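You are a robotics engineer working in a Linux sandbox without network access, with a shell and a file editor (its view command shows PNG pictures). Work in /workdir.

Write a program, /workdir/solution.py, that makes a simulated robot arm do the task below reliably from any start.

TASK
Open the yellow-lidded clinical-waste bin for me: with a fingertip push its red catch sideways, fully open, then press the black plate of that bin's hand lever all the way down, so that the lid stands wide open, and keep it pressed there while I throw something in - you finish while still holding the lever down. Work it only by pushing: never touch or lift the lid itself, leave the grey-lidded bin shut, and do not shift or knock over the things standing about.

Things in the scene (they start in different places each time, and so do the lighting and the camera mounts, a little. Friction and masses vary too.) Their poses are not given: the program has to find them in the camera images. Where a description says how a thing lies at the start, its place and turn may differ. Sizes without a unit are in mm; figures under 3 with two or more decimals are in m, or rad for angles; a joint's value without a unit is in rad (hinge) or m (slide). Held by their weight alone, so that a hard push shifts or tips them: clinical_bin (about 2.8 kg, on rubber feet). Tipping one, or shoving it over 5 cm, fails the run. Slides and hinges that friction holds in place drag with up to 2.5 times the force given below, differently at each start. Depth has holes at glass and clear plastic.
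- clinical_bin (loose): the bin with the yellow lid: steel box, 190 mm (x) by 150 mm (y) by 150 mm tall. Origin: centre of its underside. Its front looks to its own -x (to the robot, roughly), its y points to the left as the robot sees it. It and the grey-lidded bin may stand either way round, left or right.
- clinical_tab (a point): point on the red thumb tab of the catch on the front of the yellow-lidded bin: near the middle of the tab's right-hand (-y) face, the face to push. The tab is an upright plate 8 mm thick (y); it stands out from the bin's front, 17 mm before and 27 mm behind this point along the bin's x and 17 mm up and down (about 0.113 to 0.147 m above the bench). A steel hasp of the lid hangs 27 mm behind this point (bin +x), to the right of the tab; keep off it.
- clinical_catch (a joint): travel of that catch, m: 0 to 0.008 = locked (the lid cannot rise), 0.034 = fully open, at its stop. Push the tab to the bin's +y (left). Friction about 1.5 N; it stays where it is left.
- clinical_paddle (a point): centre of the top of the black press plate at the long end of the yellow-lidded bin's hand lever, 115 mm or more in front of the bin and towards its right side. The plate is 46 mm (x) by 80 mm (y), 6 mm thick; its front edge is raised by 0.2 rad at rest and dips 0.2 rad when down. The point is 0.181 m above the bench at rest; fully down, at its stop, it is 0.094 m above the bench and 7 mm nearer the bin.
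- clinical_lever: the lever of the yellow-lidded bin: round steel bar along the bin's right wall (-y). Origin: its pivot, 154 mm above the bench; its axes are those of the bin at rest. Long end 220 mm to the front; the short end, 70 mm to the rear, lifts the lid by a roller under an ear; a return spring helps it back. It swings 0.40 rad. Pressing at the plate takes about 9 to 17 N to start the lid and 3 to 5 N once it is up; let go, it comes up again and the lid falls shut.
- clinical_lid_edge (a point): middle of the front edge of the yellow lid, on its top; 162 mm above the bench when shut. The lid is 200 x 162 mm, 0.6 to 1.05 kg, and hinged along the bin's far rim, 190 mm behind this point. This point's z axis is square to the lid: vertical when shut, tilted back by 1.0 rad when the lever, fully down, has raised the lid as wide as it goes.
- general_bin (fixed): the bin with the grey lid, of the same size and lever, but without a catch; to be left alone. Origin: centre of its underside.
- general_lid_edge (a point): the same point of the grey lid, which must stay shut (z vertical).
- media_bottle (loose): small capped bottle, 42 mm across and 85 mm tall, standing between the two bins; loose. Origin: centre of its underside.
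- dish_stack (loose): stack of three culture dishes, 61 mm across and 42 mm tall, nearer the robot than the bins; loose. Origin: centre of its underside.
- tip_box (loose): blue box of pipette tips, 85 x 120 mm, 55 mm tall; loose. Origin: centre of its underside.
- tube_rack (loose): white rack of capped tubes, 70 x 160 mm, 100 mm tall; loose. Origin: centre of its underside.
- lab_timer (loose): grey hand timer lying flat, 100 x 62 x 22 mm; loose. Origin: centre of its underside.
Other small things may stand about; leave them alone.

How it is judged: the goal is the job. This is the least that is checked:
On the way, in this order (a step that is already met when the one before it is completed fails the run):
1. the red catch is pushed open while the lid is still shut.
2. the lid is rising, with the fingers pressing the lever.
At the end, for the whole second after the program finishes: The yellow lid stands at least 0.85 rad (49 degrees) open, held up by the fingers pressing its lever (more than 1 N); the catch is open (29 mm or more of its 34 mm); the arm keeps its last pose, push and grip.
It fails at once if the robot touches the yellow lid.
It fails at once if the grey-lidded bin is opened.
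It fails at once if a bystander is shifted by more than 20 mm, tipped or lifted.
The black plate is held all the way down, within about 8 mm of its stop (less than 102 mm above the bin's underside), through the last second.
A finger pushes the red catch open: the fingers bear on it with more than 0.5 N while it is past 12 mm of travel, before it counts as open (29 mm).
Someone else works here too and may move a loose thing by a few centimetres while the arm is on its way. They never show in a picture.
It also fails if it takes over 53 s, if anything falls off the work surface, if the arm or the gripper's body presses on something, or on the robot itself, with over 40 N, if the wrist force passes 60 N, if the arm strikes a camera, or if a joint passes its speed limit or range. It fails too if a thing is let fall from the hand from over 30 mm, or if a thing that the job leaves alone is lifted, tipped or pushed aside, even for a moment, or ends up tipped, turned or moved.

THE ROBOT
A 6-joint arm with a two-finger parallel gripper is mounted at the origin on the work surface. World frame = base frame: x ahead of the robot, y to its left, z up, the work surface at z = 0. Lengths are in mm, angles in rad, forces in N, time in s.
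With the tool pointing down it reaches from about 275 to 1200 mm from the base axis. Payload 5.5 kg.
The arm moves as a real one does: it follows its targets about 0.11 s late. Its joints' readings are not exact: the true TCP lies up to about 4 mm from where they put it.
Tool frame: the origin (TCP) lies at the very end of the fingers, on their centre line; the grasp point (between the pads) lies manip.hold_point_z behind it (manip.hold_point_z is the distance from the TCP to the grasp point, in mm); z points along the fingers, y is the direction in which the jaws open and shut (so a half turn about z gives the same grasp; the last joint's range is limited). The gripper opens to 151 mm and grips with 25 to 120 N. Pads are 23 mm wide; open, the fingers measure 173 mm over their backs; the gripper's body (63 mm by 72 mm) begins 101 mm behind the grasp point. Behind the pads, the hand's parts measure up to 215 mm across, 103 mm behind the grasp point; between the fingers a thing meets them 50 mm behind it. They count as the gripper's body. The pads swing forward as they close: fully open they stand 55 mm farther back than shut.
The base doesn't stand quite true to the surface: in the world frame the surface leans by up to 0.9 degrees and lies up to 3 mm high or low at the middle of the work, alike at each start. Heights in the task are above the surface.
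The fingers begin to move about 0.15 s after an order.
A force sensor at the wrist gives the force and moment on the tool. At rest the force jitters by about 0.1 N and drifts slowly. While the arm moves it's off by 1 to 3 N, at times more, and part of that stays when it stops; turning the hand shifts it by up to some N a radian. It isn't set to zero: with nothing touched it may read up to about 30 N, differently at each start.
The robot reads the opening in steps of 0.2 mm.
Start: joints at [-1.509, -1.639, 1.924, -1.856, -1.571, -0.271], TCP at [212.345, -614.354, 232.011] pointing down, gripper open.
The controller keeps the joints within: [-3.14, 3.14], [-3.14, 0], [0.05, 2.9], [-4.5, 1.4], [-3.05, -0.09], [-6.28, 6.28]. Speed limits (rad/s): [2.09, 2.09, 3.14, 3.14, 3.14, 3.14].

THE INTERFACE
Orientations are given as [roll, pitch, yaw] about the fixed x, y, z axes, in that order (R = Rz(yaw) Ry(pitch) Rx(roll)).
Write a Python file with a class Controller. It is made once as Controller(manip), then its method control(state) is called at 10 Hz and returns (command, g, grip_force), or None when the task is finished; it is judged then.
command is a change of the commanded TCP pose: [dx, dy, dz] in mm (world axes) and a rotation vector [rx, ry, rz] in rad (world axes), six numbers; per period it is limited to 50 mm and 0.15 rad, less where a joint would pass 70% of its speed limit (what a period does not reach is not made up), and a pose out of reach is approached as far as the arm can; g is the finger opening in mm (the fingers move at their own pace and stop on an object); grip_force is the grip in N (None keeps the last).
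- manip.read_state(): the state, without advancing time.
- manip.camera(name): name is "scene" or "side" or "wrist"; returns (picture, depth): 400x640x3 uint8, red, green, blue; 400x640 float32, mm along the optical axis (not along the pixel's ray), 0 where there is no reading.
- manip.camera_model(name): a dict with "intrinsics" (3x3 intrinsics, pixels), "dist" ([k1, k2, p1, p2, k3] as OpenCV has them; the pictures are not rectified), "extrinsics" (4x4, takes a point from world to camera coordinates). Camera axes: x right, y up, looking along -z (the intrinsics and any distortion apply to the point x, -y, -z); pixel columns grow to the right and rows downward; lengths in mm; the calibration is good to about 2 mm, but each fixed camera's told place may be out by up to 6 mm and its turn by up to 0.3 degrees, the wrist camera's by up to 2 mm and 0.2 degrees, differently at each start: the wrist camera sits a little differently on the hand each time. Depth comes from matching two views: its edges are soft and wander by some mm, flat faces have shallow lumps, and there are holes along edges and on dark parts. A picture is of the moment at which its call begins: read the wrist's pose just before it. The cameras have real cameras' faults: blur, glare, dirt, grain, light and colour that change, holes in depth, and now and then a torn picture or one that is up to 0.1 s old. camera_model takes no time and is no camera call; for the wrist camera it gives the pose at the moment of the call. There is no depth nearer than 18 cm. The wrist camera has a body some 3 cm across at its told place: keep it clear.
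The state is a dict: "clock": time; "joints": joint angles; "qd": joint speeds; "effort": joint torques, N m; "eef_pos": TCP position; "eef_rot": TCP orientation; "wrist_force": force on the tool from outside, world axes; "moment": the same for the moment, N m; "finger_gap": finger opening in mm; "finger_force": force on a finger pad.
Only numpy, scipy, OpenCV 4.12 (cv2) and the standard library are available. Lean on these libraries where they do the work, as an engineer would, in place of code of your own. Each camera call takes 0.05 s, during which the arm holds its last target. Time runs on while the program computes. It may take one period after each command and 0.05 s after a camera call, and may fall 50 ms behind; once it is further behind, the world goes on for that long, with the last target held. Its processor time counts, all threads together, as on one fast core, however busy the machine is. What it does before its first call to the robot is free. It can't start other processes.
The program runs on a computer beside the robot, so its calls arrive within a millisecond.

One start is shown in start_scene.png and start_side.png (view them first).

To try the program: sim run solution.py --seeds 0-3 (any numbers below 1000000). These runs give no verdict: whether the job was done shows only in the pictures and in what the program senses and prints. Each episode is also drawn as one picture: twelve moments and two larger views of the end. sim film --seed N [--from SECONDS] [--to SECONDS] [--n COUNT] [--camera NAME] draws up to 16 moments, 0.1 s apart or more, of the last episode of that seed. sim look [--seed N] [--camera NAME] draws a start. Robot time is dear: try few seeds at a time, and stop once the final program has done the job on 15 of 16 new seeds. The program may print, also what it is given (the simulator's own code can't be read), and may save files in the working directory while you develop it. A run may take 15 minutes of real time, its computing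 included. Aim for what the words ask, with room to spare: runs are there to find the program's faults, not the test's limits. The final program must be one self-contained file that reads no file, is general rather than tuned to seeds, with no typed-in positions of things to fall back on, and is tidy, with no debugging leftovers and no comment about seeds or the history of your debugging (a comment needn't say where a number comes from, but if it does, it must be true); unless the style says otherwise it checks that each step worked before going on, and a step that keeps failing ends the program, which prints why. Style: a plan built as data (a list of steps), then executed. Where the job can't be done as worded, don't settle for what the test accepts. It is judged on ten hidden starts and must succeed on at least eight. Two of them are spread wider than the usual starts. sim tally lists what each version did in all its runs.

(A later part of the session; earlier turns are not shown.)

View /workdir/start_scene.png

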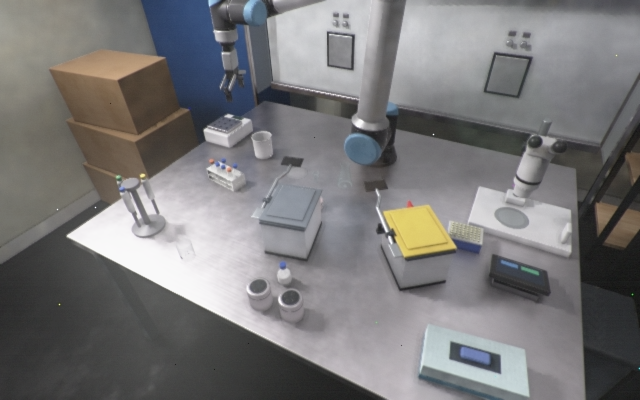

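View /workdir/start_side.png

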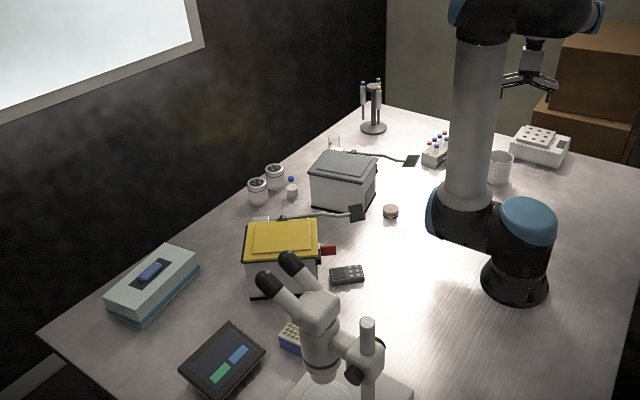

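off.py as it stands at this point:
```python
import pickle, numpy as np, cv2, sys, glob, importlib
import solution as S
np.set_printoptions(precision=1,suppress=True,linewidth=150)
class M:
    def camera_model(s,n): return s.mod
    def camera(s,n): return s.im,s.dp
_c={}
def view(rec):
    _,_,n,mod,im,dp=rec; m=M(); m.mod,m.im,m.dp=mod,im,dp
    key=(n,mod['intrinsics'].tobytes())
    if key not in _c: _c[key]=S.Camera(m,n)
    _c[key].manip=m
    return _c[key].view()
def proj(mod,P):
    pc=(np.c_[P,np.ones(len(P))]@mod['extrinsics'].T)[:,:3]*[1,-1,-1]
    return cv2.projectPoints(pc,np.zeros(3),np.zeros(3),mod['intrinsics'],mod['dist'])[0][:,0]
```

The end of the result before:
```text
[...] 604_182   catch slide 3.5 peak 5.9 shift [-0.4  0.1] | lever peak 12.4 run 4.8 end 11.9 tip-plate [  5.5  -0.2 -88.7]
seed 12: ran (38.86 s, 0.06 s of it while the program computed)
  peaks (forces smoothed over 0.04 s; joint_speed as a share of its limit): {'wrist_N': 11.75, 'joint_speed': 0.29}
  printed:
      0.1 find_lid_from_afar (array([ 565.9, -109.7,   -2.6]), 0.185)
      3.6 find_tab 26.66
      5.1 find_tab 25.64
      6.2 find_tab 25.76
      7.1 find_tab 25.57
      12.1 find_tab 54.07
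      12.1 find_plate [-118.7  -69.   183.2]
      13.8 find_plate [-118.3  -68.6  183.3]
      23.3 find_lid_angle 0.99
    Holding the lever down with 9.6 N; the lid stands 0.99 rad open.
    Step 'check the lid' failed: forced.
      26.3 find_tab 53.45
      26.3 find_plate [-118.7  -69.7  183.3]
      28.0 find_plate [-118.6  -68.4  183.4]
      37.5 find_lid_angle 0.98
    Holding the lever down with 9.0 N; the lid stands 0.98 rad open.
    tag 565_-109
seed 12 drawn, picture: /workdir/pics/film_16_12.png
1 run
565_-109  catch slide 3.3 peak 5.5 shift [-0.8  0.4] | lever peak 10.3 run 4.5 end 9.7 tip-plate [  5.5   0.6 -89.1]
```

```bash
cd /workdir; cat solution.py; awk 'length>112' solution.py
```

View /workdir/pics/film_16_12.png

```text
"""Open the yellow-lidded bin: push its catch open, then press its lever down and hold it.

The job is the list PLAN at the end of this file. Each step is a generator that yields one
arm command per period and raises StepFailed if its check does not hold; the hand then
withdraws and the plan resumes at the step named for that case.

Lengths are in mm, angles in rad, forces in N. The "bin frame" has the bin's axes and its
origin on the bench under the middle of the lid's front edge.
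"""
from collections import Counter, namedtuple
from dataclasses import dataclass

import cv2
import numpy as np
from scipy.optimize import least_squares
from scipy.spatial.transform import Rotation

PERIOD = 0.1
TIME_LIMIT = 50.0
MAX_TRIES = 3
GRIP = 60.0
STILL = np.zeros(6)
PALE, VIVID = 35, 65                   # least saturation of yellow under glare, and without

# The bin.
LID_LENGTH, LID_WIDTH, LID_TOP = 200.0, 162.0, 162.0
LID_OPEN_ANGLE = 0.85
TAB_TOP, TAB_THICKNESS = 147.0, 8.0
TAB_OPEN = 54.0                        # y of the tab's pushed face with the catch at its stop
PLATE_SIZE = np.array([46.0, 80.0])
PLATE_TOP, PLATE_SLOPE = 181.0, 0.2
PIVOT_HEIGHT, LEVER_LENGTH, LEVER_SWING = 154.0, 220.0, 0.40

# The hand, shut, and where it works (bin frame).
FINGER_HALF_WIDTH = 11.0
TRAVEL_HEIGHT = 300.0
CLEAR_HEIGHT = 230.0
SURVEY_POINT = np.array([-70.0, 55.0, 260.0])
CATCH_TILT = 0.2                       # leans the hand away from the lid
# Fingertip (x, z): above the lid, just above the tab, beside the tab's outer end (far from the hasp).
TAB_APPROACH = [(-58.0, 195.0), (-54.0, 153.0), (-46.0, 124.0)]
TAB_GAP = 9.0
PLATE_VIEW_OFFSET = np.array([-32.0, 0.0, 32.0])

# Forces.
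BUMP_FORCE = 8.0
CATCH_MAX_FORCE, CATCH_STOP_RISE = 9.0, 1.5
LEVER_MAX_FORCE, LEVER_MAX_LOW_FORCE, LEVER_STOP_RISE = 23.0, 17.0, 2.5
PRESS_LEAN = 0.3                       # share of the press aimed at the bin, against tipping it
GIVE_PER_NEWTON, MAX_GIVE = 0.05, 6.0  # sideways give of the hand on the plate


class StepFailed(Exception):
    """A step's check did not hold."""


def require(condition, why):
    if not condition:
        raise StepFailed(why)


# ------------------------------------------------------------------ perception

@dataclass
class BinFrame:
    origin: np.ndarray
    yaw: float

    @property
    def axes(self):
        return Rotation.from_euler("z", self.yaw).as_matrix()

    def to_world(self, point):
        return self.origin + self.axes @ np.asarray(point, float)

    def to_local(self, points):
        return (points - self.origin) @ self.axes

    def hand(self, tilt=0.0):
        """Hand pointing down, camera towards the bin, its top leaning back by `tilt`."""
        return Rotation.from_euler("xyz", [np.pi, -tilt, self.yaw])


class Camera:
    def __init__(self, manip, name):
        self.manip, self.name = manip, name
        model = manip.camera_model(name)
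        pixels = np.dstack(np.meshgrid(np.arange(640.0), np.arange(400.0)))
        xy = cv2.undistortPoints(pixels.reshape(-1, 1, 2), model["intrinsics"], model["dist"])
        self.rays = (np.c_[xy[:, 0], np.ones(len(xy))] * [1, -1, -1]).astype(np.float32)

    def view(self):
        pose = np.linalg.inv(self.manip.camera_model(self.name)["extrinsics"]).astype(np.float32)
        picture, depth = self.manip.camera(self.name)
        rays = (self.rays @ pose[:3, :3].T).reshape(*depth.shape, 3)
        return View(picture, depth, pose[:3, 3], rays)


class View:
    """One picture, with each pixel's world ray and world point."""

    def __init__(self, picture, depth, eye, rays):
        self.eye, self.rays = eye, rays
        self.valid = depth > 0
        self.points = eye + rays * depth[..., None]
        self.height = self.points[..., 2]
        picture = cv2.blur(picture, (3, 3))
        bench = picture[self.valid & (np.abs(self.height) < 15)][::20]
        if len(bench) > 100:           # the bench is grey: use it to take out the light's colour
            grey = np.median(bench, axis=0) + 1
            picture = cv2.transform(picture, np.diag(grey.mean() / grey))
        self.hue, self.saturation, self.value = cv2.split(cv2.cvtColor(picture, cv2.COLOR_RGB2HSV))

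    def yellow(self, min_saturation):
        return (self.hue > 15) & (self.hue < 40) & (self.saturation > min_saturation) & (self.value > 25)

    def red(self):
        return ((self.hue < 12) | (self.hue > 166)) & (self.saturation > 50) & (self.value > 20)

    def on_level(self, index, height):
        """Where the rays of the indexed pixels meet a level plane."""
        rays = self.rays[index]
        return self.eye + rays * ((height - self.eye[2]) / rays[:, 2:])


def largest_blob(mask, min_pixels, what):
    count, labels, stats, _ = cv2.connectedComponentsWithStats(mask.astype(np.uint8))
    areas = stats[1:, cv2.CC_STAT_AREA]
    require(count > 1 and areas.max() >= min_pixels, f"{what} is not in view")
    return labels == 1 + areas.argmax()


def morph(mask, operation, size):
    kernel = np.ones((size, size), np.uint8)
    return cv2.morphologyEx(mask.astype(np.uint8), operation, kernel) > 0


def wrap(angle, period):
    return (angle + period / 2) % period - period / 2


def find_lid_from_afar(view):
    """Rough bin frame from a fixed camera that sees the whole lid."""
    at_lid_height = view.valid & (np.abs(view.height - LID_TOP) < 25)
    lid = largest_blob(morph(view.yellow(PALE) & at_lid_height, cv2.MORPH_CLOSE, 3), 400, "the yellow lid")
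    require((lid & view.yellow(VIVID)).sum() > 50, "the lid in view is not clearly yellow")
    top = np.median(view.height[lid & at_lid_height])
    points = view.points[morph(lid, cv2.MORPH_OPEN, 5) & at_lid_height & (np.abs(view.height - top) < 10)]
    require(len(points) > 300, "too little of the yellow lid shows")

    centre, _, degrees = cv2.minAreaRect(points[:, :2].astype(np.float32))
    box = BinFrame(np.array([*centre, top - LID_TOP]), np.radians(degrees))
    low, high = np.percentile(box.to_local(points)[:, :2], [2, 98], axis=0)
    size = (high - low) / 0.96
    require(abs(max(size) - LID_LENGTH) < 25 and abs(min(size) - LID_WIDTH) < 22 and np.ptp(size) > 12,
            "the yellow patch is not the size of the lid")
    long_axis = box.yaw + (np.pi / 2 if size[1] > size[0] else 0.0)
    away = np.arctan2(centre[1], centre[0]) / 2    # the front is the end towards the robot
    middle = BinFrame(box.to_world([*(low + high) / 2, 0]), away + wrap(long_axis - away, np.pi))
    return BinFrame(middle.to_world([-LID_LENGTH / 2, 0, 0]), middle.yaw)


def find_lid(view, guess):
    """Exact bin frame from the lid's front and side edges in a wrist picture."""
    at_lid_height = view.valid & (np.abs(view.height - guess.origin[2] - LID_TOP) < 20)
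    lid = (view.yellow(PALE) & at_lid_height) | (view.yellow(VIVID) & ~view.valid)
    lid = largest_blob(morph(morph(lid, cv2.MORPH_CLOSE, 3), cv2.MORPH_OPEN, 15), 3000, "the yellow lid")
    require((lid & at_lid_height).sum() > 1000, "no depth on the lid")
    top = np.percentile(view.height[lid & at_lid_height], 20)

    contours, _ = cv2.findContours(lid.astype(np.uint8), cv2.RETR_EXTERNAL, cv2.CHAIN_APPROX_NONE)
    cols, rows = max(contours, key=len)[:, 0].T
    inside = (rows > 2) & (cols > 2) & (rows < lid.shape[0] - 3) & (cols < lid.shape[1] - 3)
    edge = view.on_level((rows[inside], cols[inside]), top)

    def frame(p):
        return BinFrame(np.array([p[0], p[1], top - LID_TOP]), p[2])

    def misfit(p):
        x, y, _ = frame(p).to_local(edge).T
        return np.max([-x, x - LID_LENGTH, np.abs(y) - p[3] / 2], axis=0)

    degrees = cv2.minAreaRect(edge[:, :2].astype(np.float32))[2]
    rough = BinFrame(guess.origin, guess.yaw + wrap(np.radians(degrees) - guess.yaw, np.pi / 2))
    low, high = np.percentile(rough.to_local(edge), [2, 98], axis=0)
    start = rough.to_world([low[0], (low[1] + high[1]) / 2, 0])
    fit = least_squares(misfit, [start[0], start[1], rough.yaw, LID_WIDTH],
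                        loss="cauchy", x_scale=[1, 1, 0.01, 1])

    x, y, _ = frame(fit.x).to_local(edge[np.abs(fit.fun) < 3]).T
    on_front, on_left, on_right = (x < 3).sum(), (y[x > 5] > 0).sum(), (y[x > 5] < 0).sum()
    require(on_front > 70 and min(on_left, on_right) > 10 and len(x) > 0.5 * len(edge)
            and abs(fit.x[3] - LID_WIDTH) < 9, "the lid's outline does not fit")
    return frame(fit.x)


def find_tab(view, frame):
    """The y (bin frame) of the face of the red tab that is to be pushed."""
    x, y, z = frame.to_local(view.points[view.red() & view.valid]).T
    on_tab = (x > -55) & (x < -12) & (np.abs(y) < LID_WIDTH / 2) & (np.abs(z - TAB_TOP) < 8)
    require(on_tab.sum() > 30, "the red tab is not in view")
    return np.median(y[on_tab]) - TAB_THICKNESS / 2


def find_plate(view, frame):
    """Centre of the top of the raised black plate (bin frame)."""
    level = frame.origin[2] + PLATE_TOP
    raised = view.valid & (np.abs(view.height - level) < 13)
    pixels_per_mm = 1 / np.linalg.norm(np.diff(view.on_level(np.s_[200, 320:322], level), axis=0))
    x, y, _ = frame.to_local(view.on_level(raised, level)).T
    raised[raised] = (x > -200) & (x < -50) & (y > -160) & (y < 40)
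    dark = view.value < 1.5 * np.median(view.value[raised]) + 8 if raised.any() else raised
    gaps = morph(raised, cv2.MORPH_CLOSE, 25) & ~view.valid & dark
    solid = morph(morph(raised | gaps, cv2.MORPH_CLOSE, 5), cv2.MORPH_OPEN, int(20 * pixels_per_mm) | 1)
    plate = largest_blob(solid, 1000, "the black plate")

    outline = frame.to_local(view.on_level(plate, level))[:, :2]
    low, high = np.percentile(outline, [0.5, 99.5], axis=0)
    require(np.all(np.abs(high - low - PLATE_SIZE) < 10), "the black plate is not wholly in view")
    centre = (low + high) / 2
    x, _, z = frame.to_local(view.points[plate & raised]).T
    return np.array([*centre, np.median(z + np.tan(PLATE_SLOPE) * (x - centre[0]))])


def find_lid_angle(view, frame):
    """How far the lid stands open, from the plane of its raised part."""
    points = frame.to_local(view.points)
    x, y, z = np.moveaxis(points, -1, 0)
    over_bin = (x > 20) & (x < LID_LENGTH + 30) & (np.abs(y) < LID_WIDTH / 2 - 10)
    raised = view.valid & over_bin & (z > LID_TOP + 20) & (z < LID_TOP + LID_LENGTH)
    points = points[morph(raised, cv2.MORPH_ERODE, 3)]
    require(len(points) > 150, "no raised lid is in view")
    dx, dz = cv2.fitLine(points[:, [0, 2]].astype(np.float32), cv2.DIST_HUBER, 0, 0.01, 0.01)[:2, 0]
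    return np.arctan2(abs(dz), abs(dx))


# ------------------------------------------------------------------ motion

class Arm:
    """Keeps the commanded pose and turns goals into one command per period."""

    def __init__(self):
        self.state = self.position = self.rotation = None

    def update(self, state):
        self.state = state
        if self.position is None:
            self.resync()

    def resync(self):
        self.position = self.tcp
        self.rotation = Rotation.from_euler("xyz", self.state["eef_rot"])

    @property
    def tcp(self):
        return np.array(self.state["eef_pos"])

    @property
    def force(self):
        return np.array(self.state["wrist_force"])

    def command(self, position, rotation=None):
        rotation = self.rotation if rotation is None else rotation
        change = np.r_[position - self.position, (rotation * self.rotation.inv()).as_rotvec()]
        self.position, self.rotation = position, rotation
        return change

    def wait(self, periods):
        """Hold still; returns the mean force."""
        forces = []
        for _ in range(periods):
            yield STILL
            forces.append(self.force)
        return np.mean(forces, axis=0)

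    def glide(self, goal, rotation=None, speed=200.0, max_force=np.inf):
        """Straight move with a soft start and end."""
        start, start_rotation, unloaded = self.position, self.rotation, self.force
        turn = np.zeros(3) if rotation is None else (rotation * start_rotation.inv()).as_rotvec()
        seconds = max(np.linalg.norm(goal - start) / speed, np.linalg.norm(turn) / 0.6)
        for t in np.linspace(0, 1, int(seconds / PERIOD) + 4)[1:]:
            s = t * t * (3 - 2 * t)
            yield self.command(start + s * (goal - start), Rotation.from_rotvec(s * turn) * start_rotation)
            require(np.linalg.norm(self.force - unloaded) < max_force, "the hand bumped into something")

    def move(self, goal, rotation, speed=200.0, max_force=np.inf):
        """Move through free space, come to rest and check that the goal was reached."""
        for _ in range(2):
            yield from self.glide(goal, rotation, speed, max_force)
            yield from self.wait(3)
            if np.linalg.norm(self.tcp - goal) < 1.5:
                return
            self.resync()
        raise StepFailed("the arm cannot reach its goal")


# ------------------------------------------------------------------ the job

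class Job:
    """The plan's steps and what they have learnt about the bin."""

    def __init__(self, manip, arm):
        self.arm = arm
        self.wrist = Camera(manip, "wrist")
        self.fixed = [Camera(manip, "scene"), Camera(manip, "side")]
        self.frame = self.tab = self.plate = None
        self.unloaded = self.lid_load = None

    def measure(self, find, cameras, tries=4):
        """The first result of `find` on fresh pictures that passes its own checks."""
        for attempt in range(tries):
            try:
                return find(cameras[attempt % len(cameras)].view())
            except StepFailed as failure:
                why = failure
            yield STILL
        raise why

    def look_at_catch(self):
        """Update the bin frame and the tab; returns how far the tab is from where it was."""
        def find(view):
            frame = find_lid(view, self.frame)
            return frame, find_tab(view, frame)

        frame, tab = yield from self.measure(find, [self.wrist])
        before = self.frame.to_world([0, tab if self.tab is None else self.tab, 0])
        self.frame, self.tab = frame, tab
        return np.linalg.norm((frame.to_world([0, tab, 0]) - before)[:2])

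    def withdraw(self):
        """Lift the hand straight up, clear of the bin, letting the lever rise slowly."""
        x, y, z = self.arm.position
        if z < CLEAR_HEIGHT:
            yield from self.arm.glide(np.array([x, y, CLEAR_HEIGHT]), speed=90.0)

    def locate_bin(self):
        self.frame = yield from self.measure(find_lid_from_afar, self.fixed)

    def survey(self):
        """Go over the bin's front and measure the lid, the tab and the plate."""
        arm = self.arm
        goal = self.frame.to_world(SURVEY_POINT)
        if np.linalg.norm(goal - arm.position) > TRAVEL_HEIGHT:
            yield from arm.glide(np.r_[arm.position[:2], TRAVEL_HEIGHT])
        for _ in range(MAX_TRIES):
            yield from arm.move(self.frame.to_world(SURVEY_POINT), self.frame.hand(CATCH_TILT), speed=280.0)
            self.frame = yield from self.measure(lambda view: find_lid(view, self.frame), [self.wrist])
            if np.linalg.norm(self.frame.to_world(SURVEY_POINT) - arm.position) < 15:
                break
        require(arm.state["finger_gap"] < 3, "the fingers are not shut")
        yield from self.look_at_catch()

    def reach_tab(self):
        """Lower the fingertip beside the tab in stages, looking again after each."""
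        for x, z in TAB_APPROACH:
            point = self.frame.to_world([x, self.tab - TAB_GAP - FINGER_HALF_WIDTH, z])
            yield from self.arm.move(point, self.frame.hand(CATCH_TILT), 90.0, BUMP_FORCE)
            shift = yield from self.look_at_catch()
            require(shift < 6, "the bin has been moved")

    def push_catch(self):
        """Slide the tab to the left until its end stop is felt, then back off and up."""
        arm, left = self.arm, self.frame.axes[:, 1]
        unloaded = yield from arm.wait(2)
        pushes = [0.0]
        while True:
            to_go = TAB_OPEN - FINGER_HALF_WIDTH - self.frame.to_local(arm.position)[1]
            near_stop = to_go < 4
            yield arm.command(arm.position + (0.5 if near_stop else 2.0) * left)
            push = (unloaded - arm.force) @ left
            at_stop = near_stop and push > max(np.median(pushes[-10:]), 2.0) + CATCH_STOP_RISE
            if at_stop or push > CATCH_MAX_FORCE or to_go < -6:
                break
            pushes.append(push)
        yield from arm.glide(arm.position - 6 * left)
        x, z = TAB_APPROACH[0]
        yield from arm.glide(self.frame.to_world([x, self.frame.to_local(arm.position)[1], z]), speed=120.0)

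    def check_catch(self):
        yield from self.arm.move(self.frame.to_world(SURVEY_POINT), self.frame.hand(CATCH_TILT))
        yield from self.look_at_catch()
        short = TAB_OPEN - self.tab
        require(short < 4, f"the catch is {short:.0f} mm short of its stop")

    def reach_plate(self):
        """Find the plate, look again from close by, and stop just over its centre."""
        def find(view):
            return find_plate(view, self.frame)

        self.plate = yield from self.measure(find, [self.wrist])
        yield from self.arm.move(self.frame.to_world(self.plate + PLATE_VIEW_OFFSET), self.frame.hand(),
                                 150.0, BUMP_FORCE)
        plate = yield from self.measure(find, [self.wrist])
        require(np.linalg.norm(plate - self.plate) < 8, "the bin has been moved")
        self.plate = plate
        yield from self.arm.move(self.frame.to_world(plate + [0, 0, 12]), self.frame.hand(), 90.0, BUMP_FORCE)

    def press_lever(self):
        """Press the plate down along its arc, giving way sideways, until its end stop is felt."""
        arm, frame = self.arm, self.frame
        stroke = 2 * LEVER_LENGTH * np.sin(LEVER_SWING / 2)
        rise = PLATE_TOP - PIVOT_HEIGHT
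        self.unloaded = yield from arm.wait(2)
        drop = self.plate[2] - frame.to_local(arm.position)[2]
        give, pushes = np.zeros(2), []
        while True:
            near_stop = drop > stroke - 9
            drop += 0.4 if near_stop else 1.2 if drop < 8 else 2.2
            require(drop < stroke + 8, "the lever's end stop was not felt")
            inward = np.sqrt(LEVER_LENGTH ** 2 - rise ** 2) - np.sqrt(LEVER_LENGTH ** 2 - (rise - drop) ** 2)
            yield arm.command(frame.to_world(self.plate + [inward + give[0], give[1], -drop]))

            along, across, push = (arm.force - self.unloaded) @ frame.axes
            require(push < (LEVER_MAX_LOW_FORCE if drop > stroke - 20 else LEVER_MAX_FORCE), "the lever is blocked")
            require(drop < 25 or push > 0.5 or arm.state["finger_force"] > 0.3,
                    "the fingertip is not on the plate")
            if near_stop:
                self.lid_load = np.median(pushes[-8:])
                if push > self.lid_load + LEVER_STOP_RISE:
                    return
            pushes.append(push)
            give = np.clip(give + GIVE_PER_NEWTON * np.array([along + PRESS_LEAN * push, across]),
                           -MAX_GIVE, MAX_GIVE)

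    def check_lid(self):
        """At rest, the fingertip must still bear on the stop and the lid must be seen open."""
        yield from self.arm.wait(4)
        push = ((yield from self.arm.wait(3)) - self.unloaded)[2]
        require(push > self.lid_load + 1, "the lever is not held against its stop")

        def find(view):
            angle = find_lid_angle(view, self.frame)
            require(angle > LID_OPEN_ANGLE, f"the lid is only {angle:.2f} rad open")
            return angle

        angle = yield from self.measure(find, self.fixed)
        print(f"Holding the lever down with {push:.1f} N; the lid stands {angle:.2f} rad open.")


Step = namedtuple("Step", "name action resume_at")

PLAN = [
    Step("locate the bin", Job.locate_bin, "locate the bin"),
    Step("survey its front", Job.survey, "locate the bin"),
    Step("reach the tab", Job.reach_tab, "survey its front"),
    Step("push the catch", Job.push_catch, "survey its front"),
    Step("check the catch", Job.check_catch, "survey its front"),
    Step("reach the plate", Job.reach_plate, "check the catch"),
    Step("press the lever", Job.press_lever, "check the catch"),
    Step("check the lid", Job.check_lid, "check the catch"),
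]


def execute(plan, job):
    """Run the steps in order; a step that fails MAX_TRIES times ends the run."""
    names = [step.name for step in plan]
    failures = Counter()
    index = 0
    while index < len(plan):
        step = plan[index]
        try:
            yield from step.action(job)
            index += 1
        except StepFailed as failure:
            failures[step.name] += 1
            print(f"Step '{step.name}' failed: {failure}.")
            yield from job.withdraw()
            if failures[step.name] >= MAX_TRIES:
                print(f"Giving up: step '{step.name}' failed {MAX_TRIES} times.")
                return
            index = names.index(step.resume_at)


class Controller:
    def __init__(self, manip):
        self.arm = Arm()
        self.commands = execute(PLAN, Job(manip, self.arm))

    def control(self, state):
        if state["clock"] > TIME_LIMIT:
            print("Giving up: out of time.")
            return None
        self.arm.update(state)
        command = next(self.commands, None)
        return None if command is None else (command, 0.0, GRIP)
            require(push < (LEVER_MAX_LOW_FORCE if drop > stroke - 20 else LEVER_MAX_FORCE), "the lever is blocked")
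```

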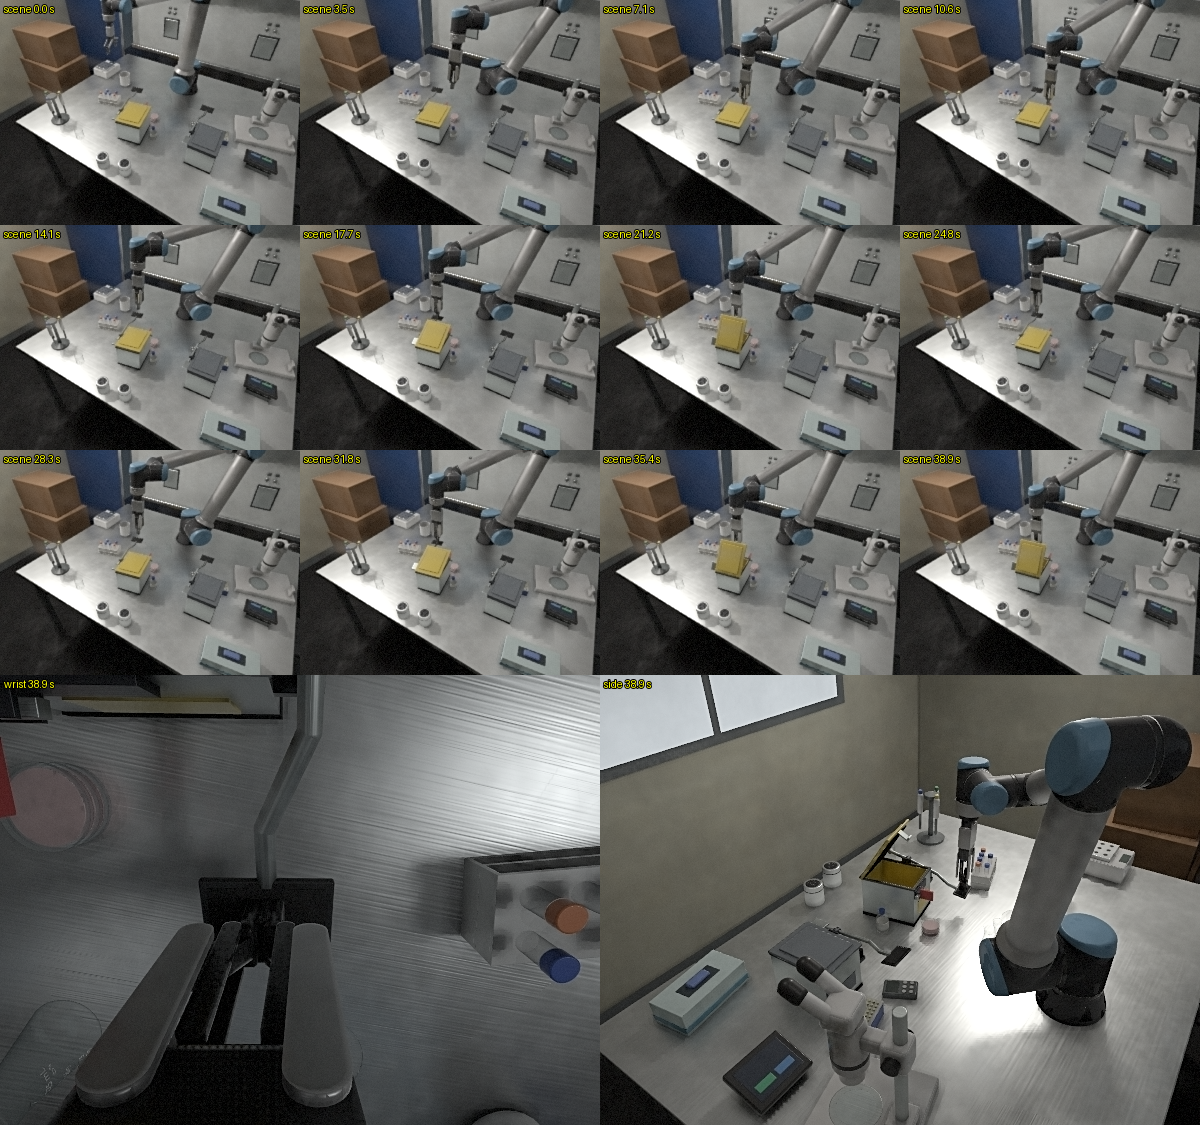

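```bash
cd /workdir; python3 - <<'E'
s=open('solution.py').read()
def rep(a,b):
    global s
    assert s.count(a)==1,a
    s=s.replace(a,b)
rep('''    raised[raised] = (x > -200) & (x < -50) & (y > -160) & (y < 40)
    dark = view.value < 1.5 * np.median(view.value[raised]) + 8 if raised.any() else raised
    gaps = morph(raised, cv2.MORPH_CLOSE, 25) & ~view.valid & dark
    solid = morph(morph(raised | gaps, cv2.MORPH_CLOSE, 5), cv2.MORPH_OPEN, int(20 * pixels_per_mm) | 1)
    plate = largest_blob(solid, 1000, "the black plate")
''','''    raised[raised] = (x > -175) & (x < -65) & (y > -135) & (y < 0)     # this bin's lever only
    require(raised.any(), "the black plate is not in view")
    dark = view.value < 1.5 * np.median(view.value[raised]) + 8
    depth_holes = morph(raised, cv2.MORPH_CLOSE, 25) & ~view.valid & dark
    lever = morph(raised | depth_holes, cv2.MORPH_CLOSE, 5)
    wider_than_bar = int(20 * pixels_per_mm) | 1
    plate = largest_blob(morph(lever, cv2.MORPH_OPEN, wider_than_bar), 1000, "the black plate")
''')
rep('''        """Go over the bin's front and measure the lid, the tab and the plate."""
        arm = self.arm
        goal = self.frame.to_world(SURVEY_POINT)
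        if np.linalg.norm(goal - arm.position) > TRAVEL_HEIGHT:
''','''        """Go over the bin's front, following it if it was moved, and measure the lid and the tab."""
        arm = self.arm
        if np.linalg.norm(self.frame.to_world(SURVEY_POINT) - arm.position) > LONG_WAY:
''')
rep("TRAVEL_HEIGHT = 300.0\n","LONG_WAY, TRAVEL_HEIGHT = 250.0, 300.0  # a longer way than this begins with a climb\n")
rep('''            require(push < (LEVER_MAX_LOW_FORCE if drop > stroke - 20 else LEVER_MAX_FORCE), "the lever is blocked")
''','''            limit = LEVER_MAX_END_FORCE if drop > stroke - 20 else LEVER_MAX_FORCE
            require(push < limit, "the lever is blocked")
''')
rep("LEVER_MAX_LOW_FORCE,","LEVER_MAX_END_FORCE,")
rep('''    def locate_bin(self):
''','''    def locate_bin(self):
        """Find the yellow-lidded bin with the fixed cameras."""
''')
rep('''    def check_catch(self):
''','''    def check_catch(self):
        """The tab must be seen at the open end of its travel."""
''')
open('solution.py','w').write(s)
E
cat > mg.py <<'E'
from off import *
import collections, os
R=collections.defaultdict(list)
o=S.require
def rq(c,why):
    l=sys._getframe(1).f_locals
    if 'outline does' in why: R['lid '+cur].append([l['on_front'],l['on_left'],l['on_right'],100*len(l['x'])/len(l['edge']),l['fit'].x[3],(l['lid']&l['at_lid_height']).sum()])
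    if 'red tab' in why: R['tab '+cur].append([l['on_tab'].sum()])
    if 'wholly' in why: R['plate'].append(l['high']-l['low'])
    if 'raised lid' in why: R['angle'].append([len(l['points'])])
    o(c,why)
S.require=rq
for f in sorted(glob.glob('data/r_*'),key=os.path.getmtime):
    L=pickle.load(open(f,'rb'))
    for i,name,r in L['ev']:
        rec=L['img'][i]; v=view(rec); cur='z%d'%(round(v.eye[2]/25)*25)
        if name=='find_lid': fr=S.BinFrame(*r); S.find_lid(v,fr)
        if name=='find_tab': S.find_tab(v,fr)
        if name=='find_plate': S.find_plate(v,fr)
        if name=='find_lid_angle': S.find_lid_angle(v,fr)
for k in sorted(R): print(k,len(R[k]),np.min(R[k],0),np.max(R[k],0))
E
python3 mg.py
```

```text
angle 14 [767] [2406]
lid z350 1 [  290.    144.    143.    100.    159.5 44947. ] [  290.    144.    143.    100.    159.5 44947. ]
lid z375 13 [  257.    125.    123.    100.    158.2 35027. ] [  293.    172.    168.    100.    159.6 51545. ]
lid z400 9 [  252.    125.    122.     99.4   158.4 33701. ] [  260.    141.    142.    100.    159.8 38285. ]
lid z425 16 [  213.    120.    117.     93.3   158.  28021. ] [  221.    150.    129.    100.    160.4 34630. ]
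lid z500 47 [  172.     86.     88.     92.9   157.2 16870. ] [  181.    129.    130.    100.    161.4 23363. ]
plate 28 [44.  74.8] [46.5 78.4]
tab z350 1 [737] [737]
tab z375 13 [286] [870]
tab z400 9 [598] [680]
tab z425 16 [410] [533]
tab z500 30 [165] [299]
```

```bash
cd /workdir; sim run solution.py --seeds 100-107
```

```text
seed 100: ran (25.47 s, 0.07 s of it while the program computed)
  peaks (forces smoothed over 0.04 s; joint_speed as a share of its limit): {'wrist_N': 18.28, 'joint_speed': 0.48}
  printed:
    Holding the lever down with 11.7 N; the lid stands 1.01 rad open.
seed 101: ran (24.57 s, 0.07 s of it while the program computed)
  peaks (forces smoothed over 0.04 s; joint_speed as a share of its limit): {'wrist_N': 17.34, 'joint_speed': 0.31}
  printed:
    Holding the lever down with 11.2 N; the lid stands 0.98 rad open.
seed 102: ran (30.37 s, 0.07 s of it while the program computed)
  peaks (forces smoothed over 0.04 s; joint_speed as a share of its limit): {'wrist_N': 12.5, 'joint_speed': 0.58}; upsets: ['clinical_bin was moved 26 mm at 6.8 s']
  printed:
    Step 'reach the tab' failed: the bin has been moved.
    Holding the lever down with 10.1 N; the lid stands 1.01 rad open.
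seed 103: ran (47.57 s, 0.07 s of it while the program computed)
  peaks (forces smoothed over 0.04 s; joint_speed as a share of its limit): {'wrist_N': 41.69, 'joint_speed': 0.18}; upsets: ['clinical_bin was moved 18 mm at 4.9 s']
  printed:
    Step 'reach the tab' failed: the bin has been moved.
    Step 'press the lever' failed: the lever is blocked.
    Step 'press the lever' failed: the lever is blocked.
    Step 'press the lever' failed: the lever is blocked.
    Giving up: step 'press the lever' failed 3 times.
seed 104: ran (25.75 s, 0.05 s of it while the program computed)
  peaks (forces smoothed over 0.04 s; joint_speed as a share of its limit): {'wrist_N': 12.32, 'joint_speed': 0.48}
  printed:
    Holding the lever down with 10.6 N; the lid stands 1.00 rad open.
seed 105: ran (32.02 s, 0.07 s of it while the program computed)
  peaks (forces smoothed over 0.04 s; joint_speed as a share of its limit): {'wrist_N': 15.54, 'joint_speed': 0.6}; upsets: ['clinical_bin was moved 29 mm at 7.9 s']
  printed:
    Step 'reach the tab' failed: the bin has been moved.
    Holding the lever down with 9.6 N; the lid stands 1.00 rad open.
seed 106: ran (26.11 s, 0.06 s of it while the program computed)
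  peaks (forces smoothed over 0.04 s; joint_speed as a share of its limit): {'wrist_N': 16.05, 'joint_speed': 0.19}
  printed:
    Holding the lever down with 9.2 N; the lid stands 0.99 rad open.
seed 107: ran (26.42 s, 0.07 s of it while the program computed)
  peaks (forces smoothed over 0.04 s; joint_speed as a share of its limit): {'wrist_N': 13.35, 'joint_speed': 0.48}
  printed:
    Holding the lever down with 9.8 N; the lid stands 1.00 rad open.
seed 100 drawn, picture: /workdir/pics/film_24_100.png
seed 101 drawn, picture: /workdir/pics/film_24_101.png
seed 102 drawn, picture: /workdir/pics/film_24_102.png
seed 103 drawn, picture: /workdir/pics/film_24_103.png
seed 104 drawn, picture: /workdir/pics/film_24_104.png
seed 105 drawn, picture: /workdir/pics/film_24_105.png
seed 106 drawn, picture: /workdir/pics/film_24_106.png
seed 107 drawn, picture: /workdir/pics/film_24_107.png
8 run
```

View /workdir/pics/film_24_103.png

```bash
cd /workdir; sim film --seed 103 --from 17 --to 26 --n 16 --camera wrist
```

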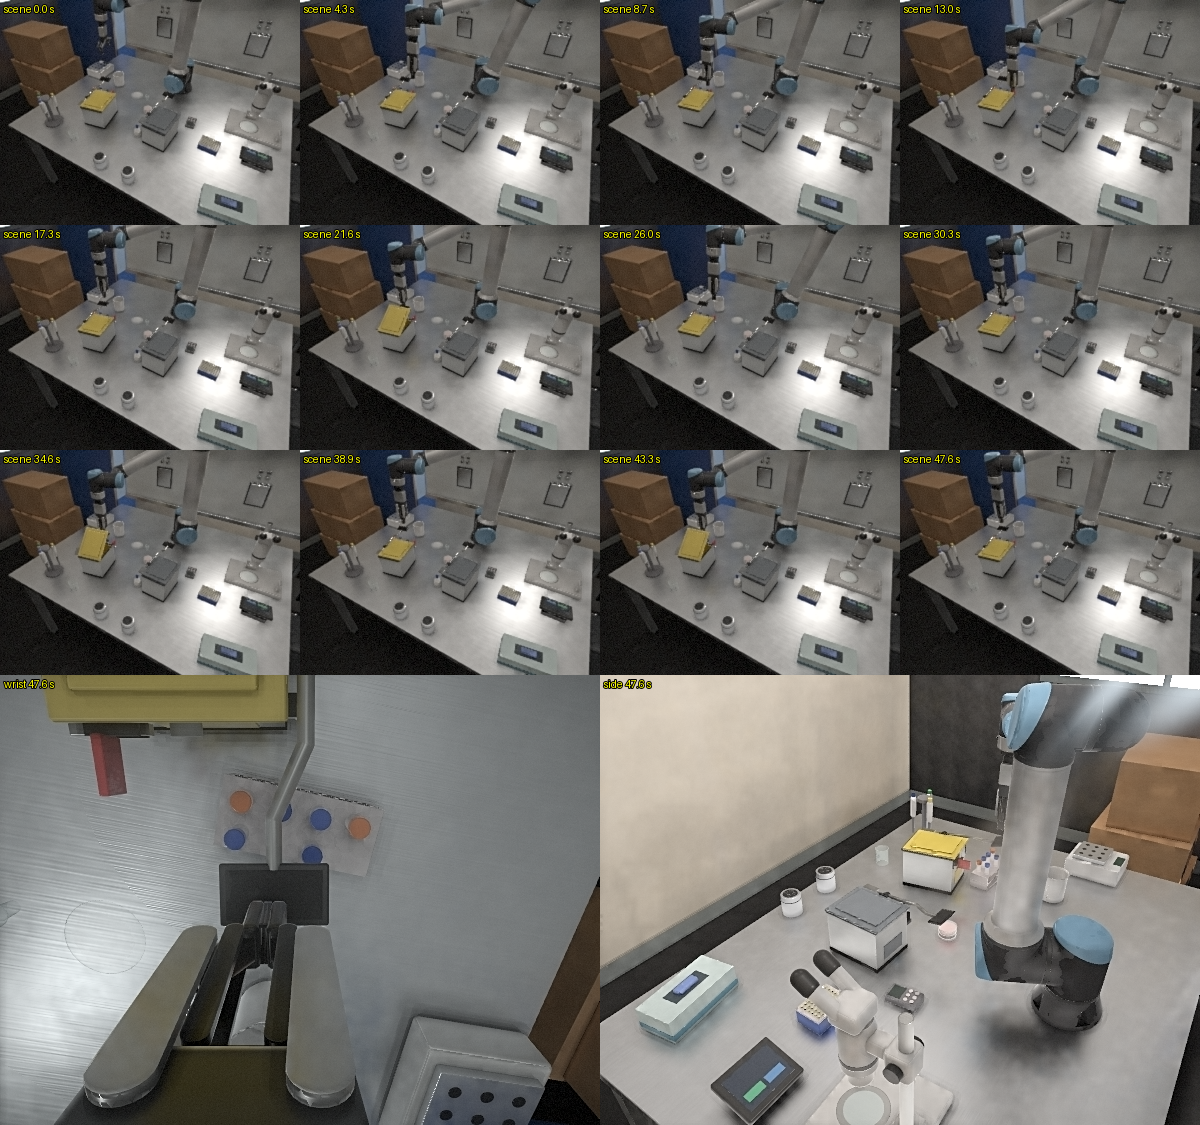

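```text
picture: /workdir/pics/part_2_103.png
```

View /workdir/pics/part_2_103.png

```bash
cd /workdir; cat solution.py devtail.py | sed 's/^MAX_TRIES = 3/MAX_TRIES = 2/' > dev.py; sim run dev.py --seeds 103
```

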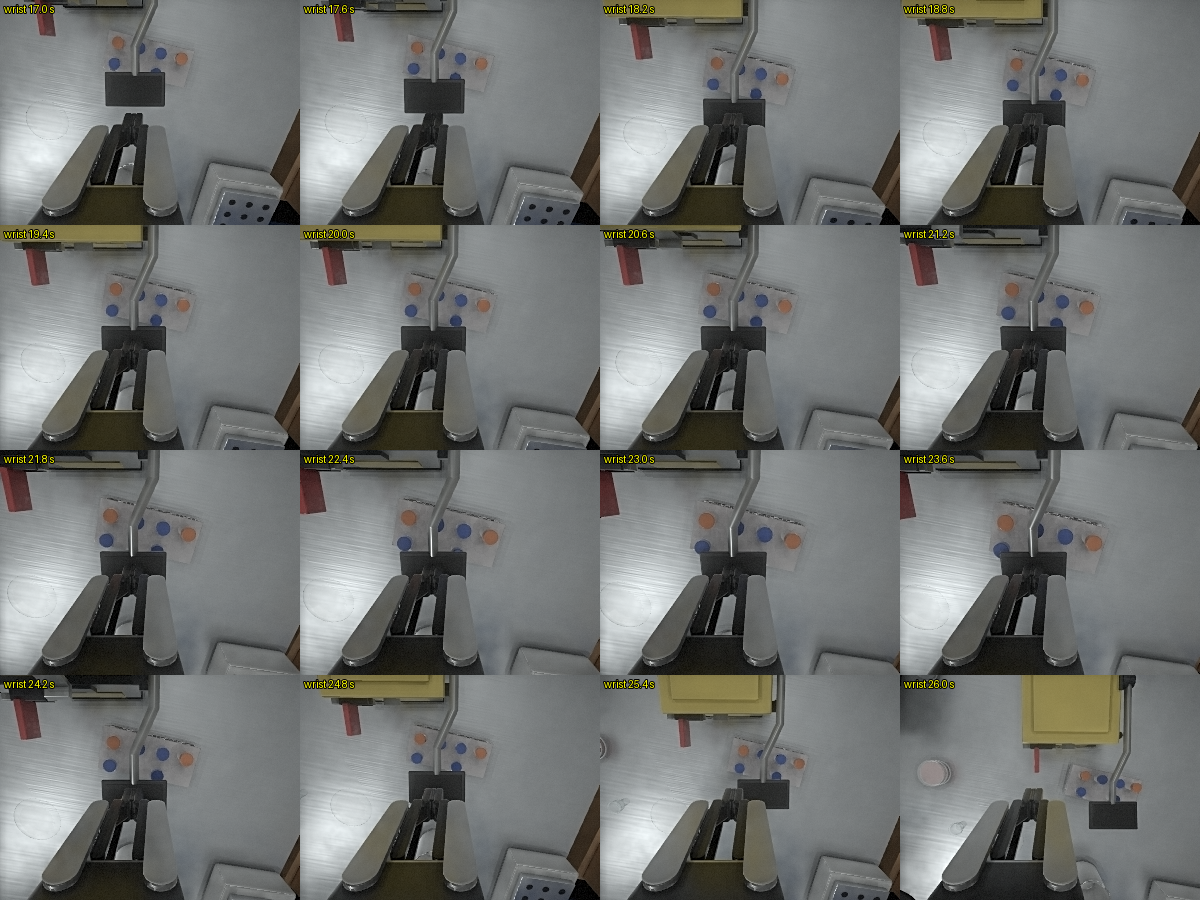

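```text
seed 103: ran (36.9 s, 0.05 s of it while the program computed)
  peaks (forces smoothed over 0.04 s; joint_speed as a share of its limit): {'wrist_N': 41.74, 'joint_speed': 0.18}; upsets: ['clinical_bin was moved 18 mm at 4.9 s']
  printed:
      0.1 find_lid_from_afar (array([ 550.7, -364.6,    0.9]), 0.166)
      3.6 find_lid (array([ 539.3, -363.8,   -0.7]), 0.189)
      3.6 find_lid (array([ 539. , -363.7,   -0.7]), 0.184)
      3.6 find_tab 23.13
      5.2 find_lid (array([ 538.8, -382.3,   -0.6]), 0.188)
      5.2 find_tab 23.06
    Step 'reach the tab' failed: the bin has been moved.
      6.5 find_lid (array([ 538.5, -381.4,   -0.8]), 0.187)
      6.5 find_lid (array([ 538.6, -381.4,   -0.8]), 0.19)
      6.5 find_tab 23.48
      8.2 find_lid (array([ 538.8, -382.3,   -0.7]), 0.182)
      8.2 find_tab 22.93
      9.2 find_lid (array([ 539.1, -381.8,   -0.6]), 0.18)
      9.2 find_tab 22.46
      10.2 find_lid (array([ 539.5, -382. ,   -0.6]), 0.185)
      10.2 find_tab 22.54
      15.5 find_lid (array([ 538.4, -381.2,   -0.8]), 0.184)
      15.5 find_tab 53.35
      15.5 find_plate [-117.5  -70.3  183.3]
      17.2 find_plate [-117.9  -69.9  183.6]
    Step 'press the lever' failed: the lever is blocked.
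      26.1 find_lid (array([ 538.9, -381.6,   -0.8]), 0.185)
      26.1 find_tab 53.14
      26.1 find_plate [-117.6  -70.6  183.3]
      27.9 find_plate [-118.2  -70.1  183.8]
    Step 'press the lever' failed: the lever is blocked.
    Giving up: step 'press the lever' failed 2 times.
    tag 550_-364
seed 103 drawn, picture: /workdir/pics/film_25_103.png
1 run
```

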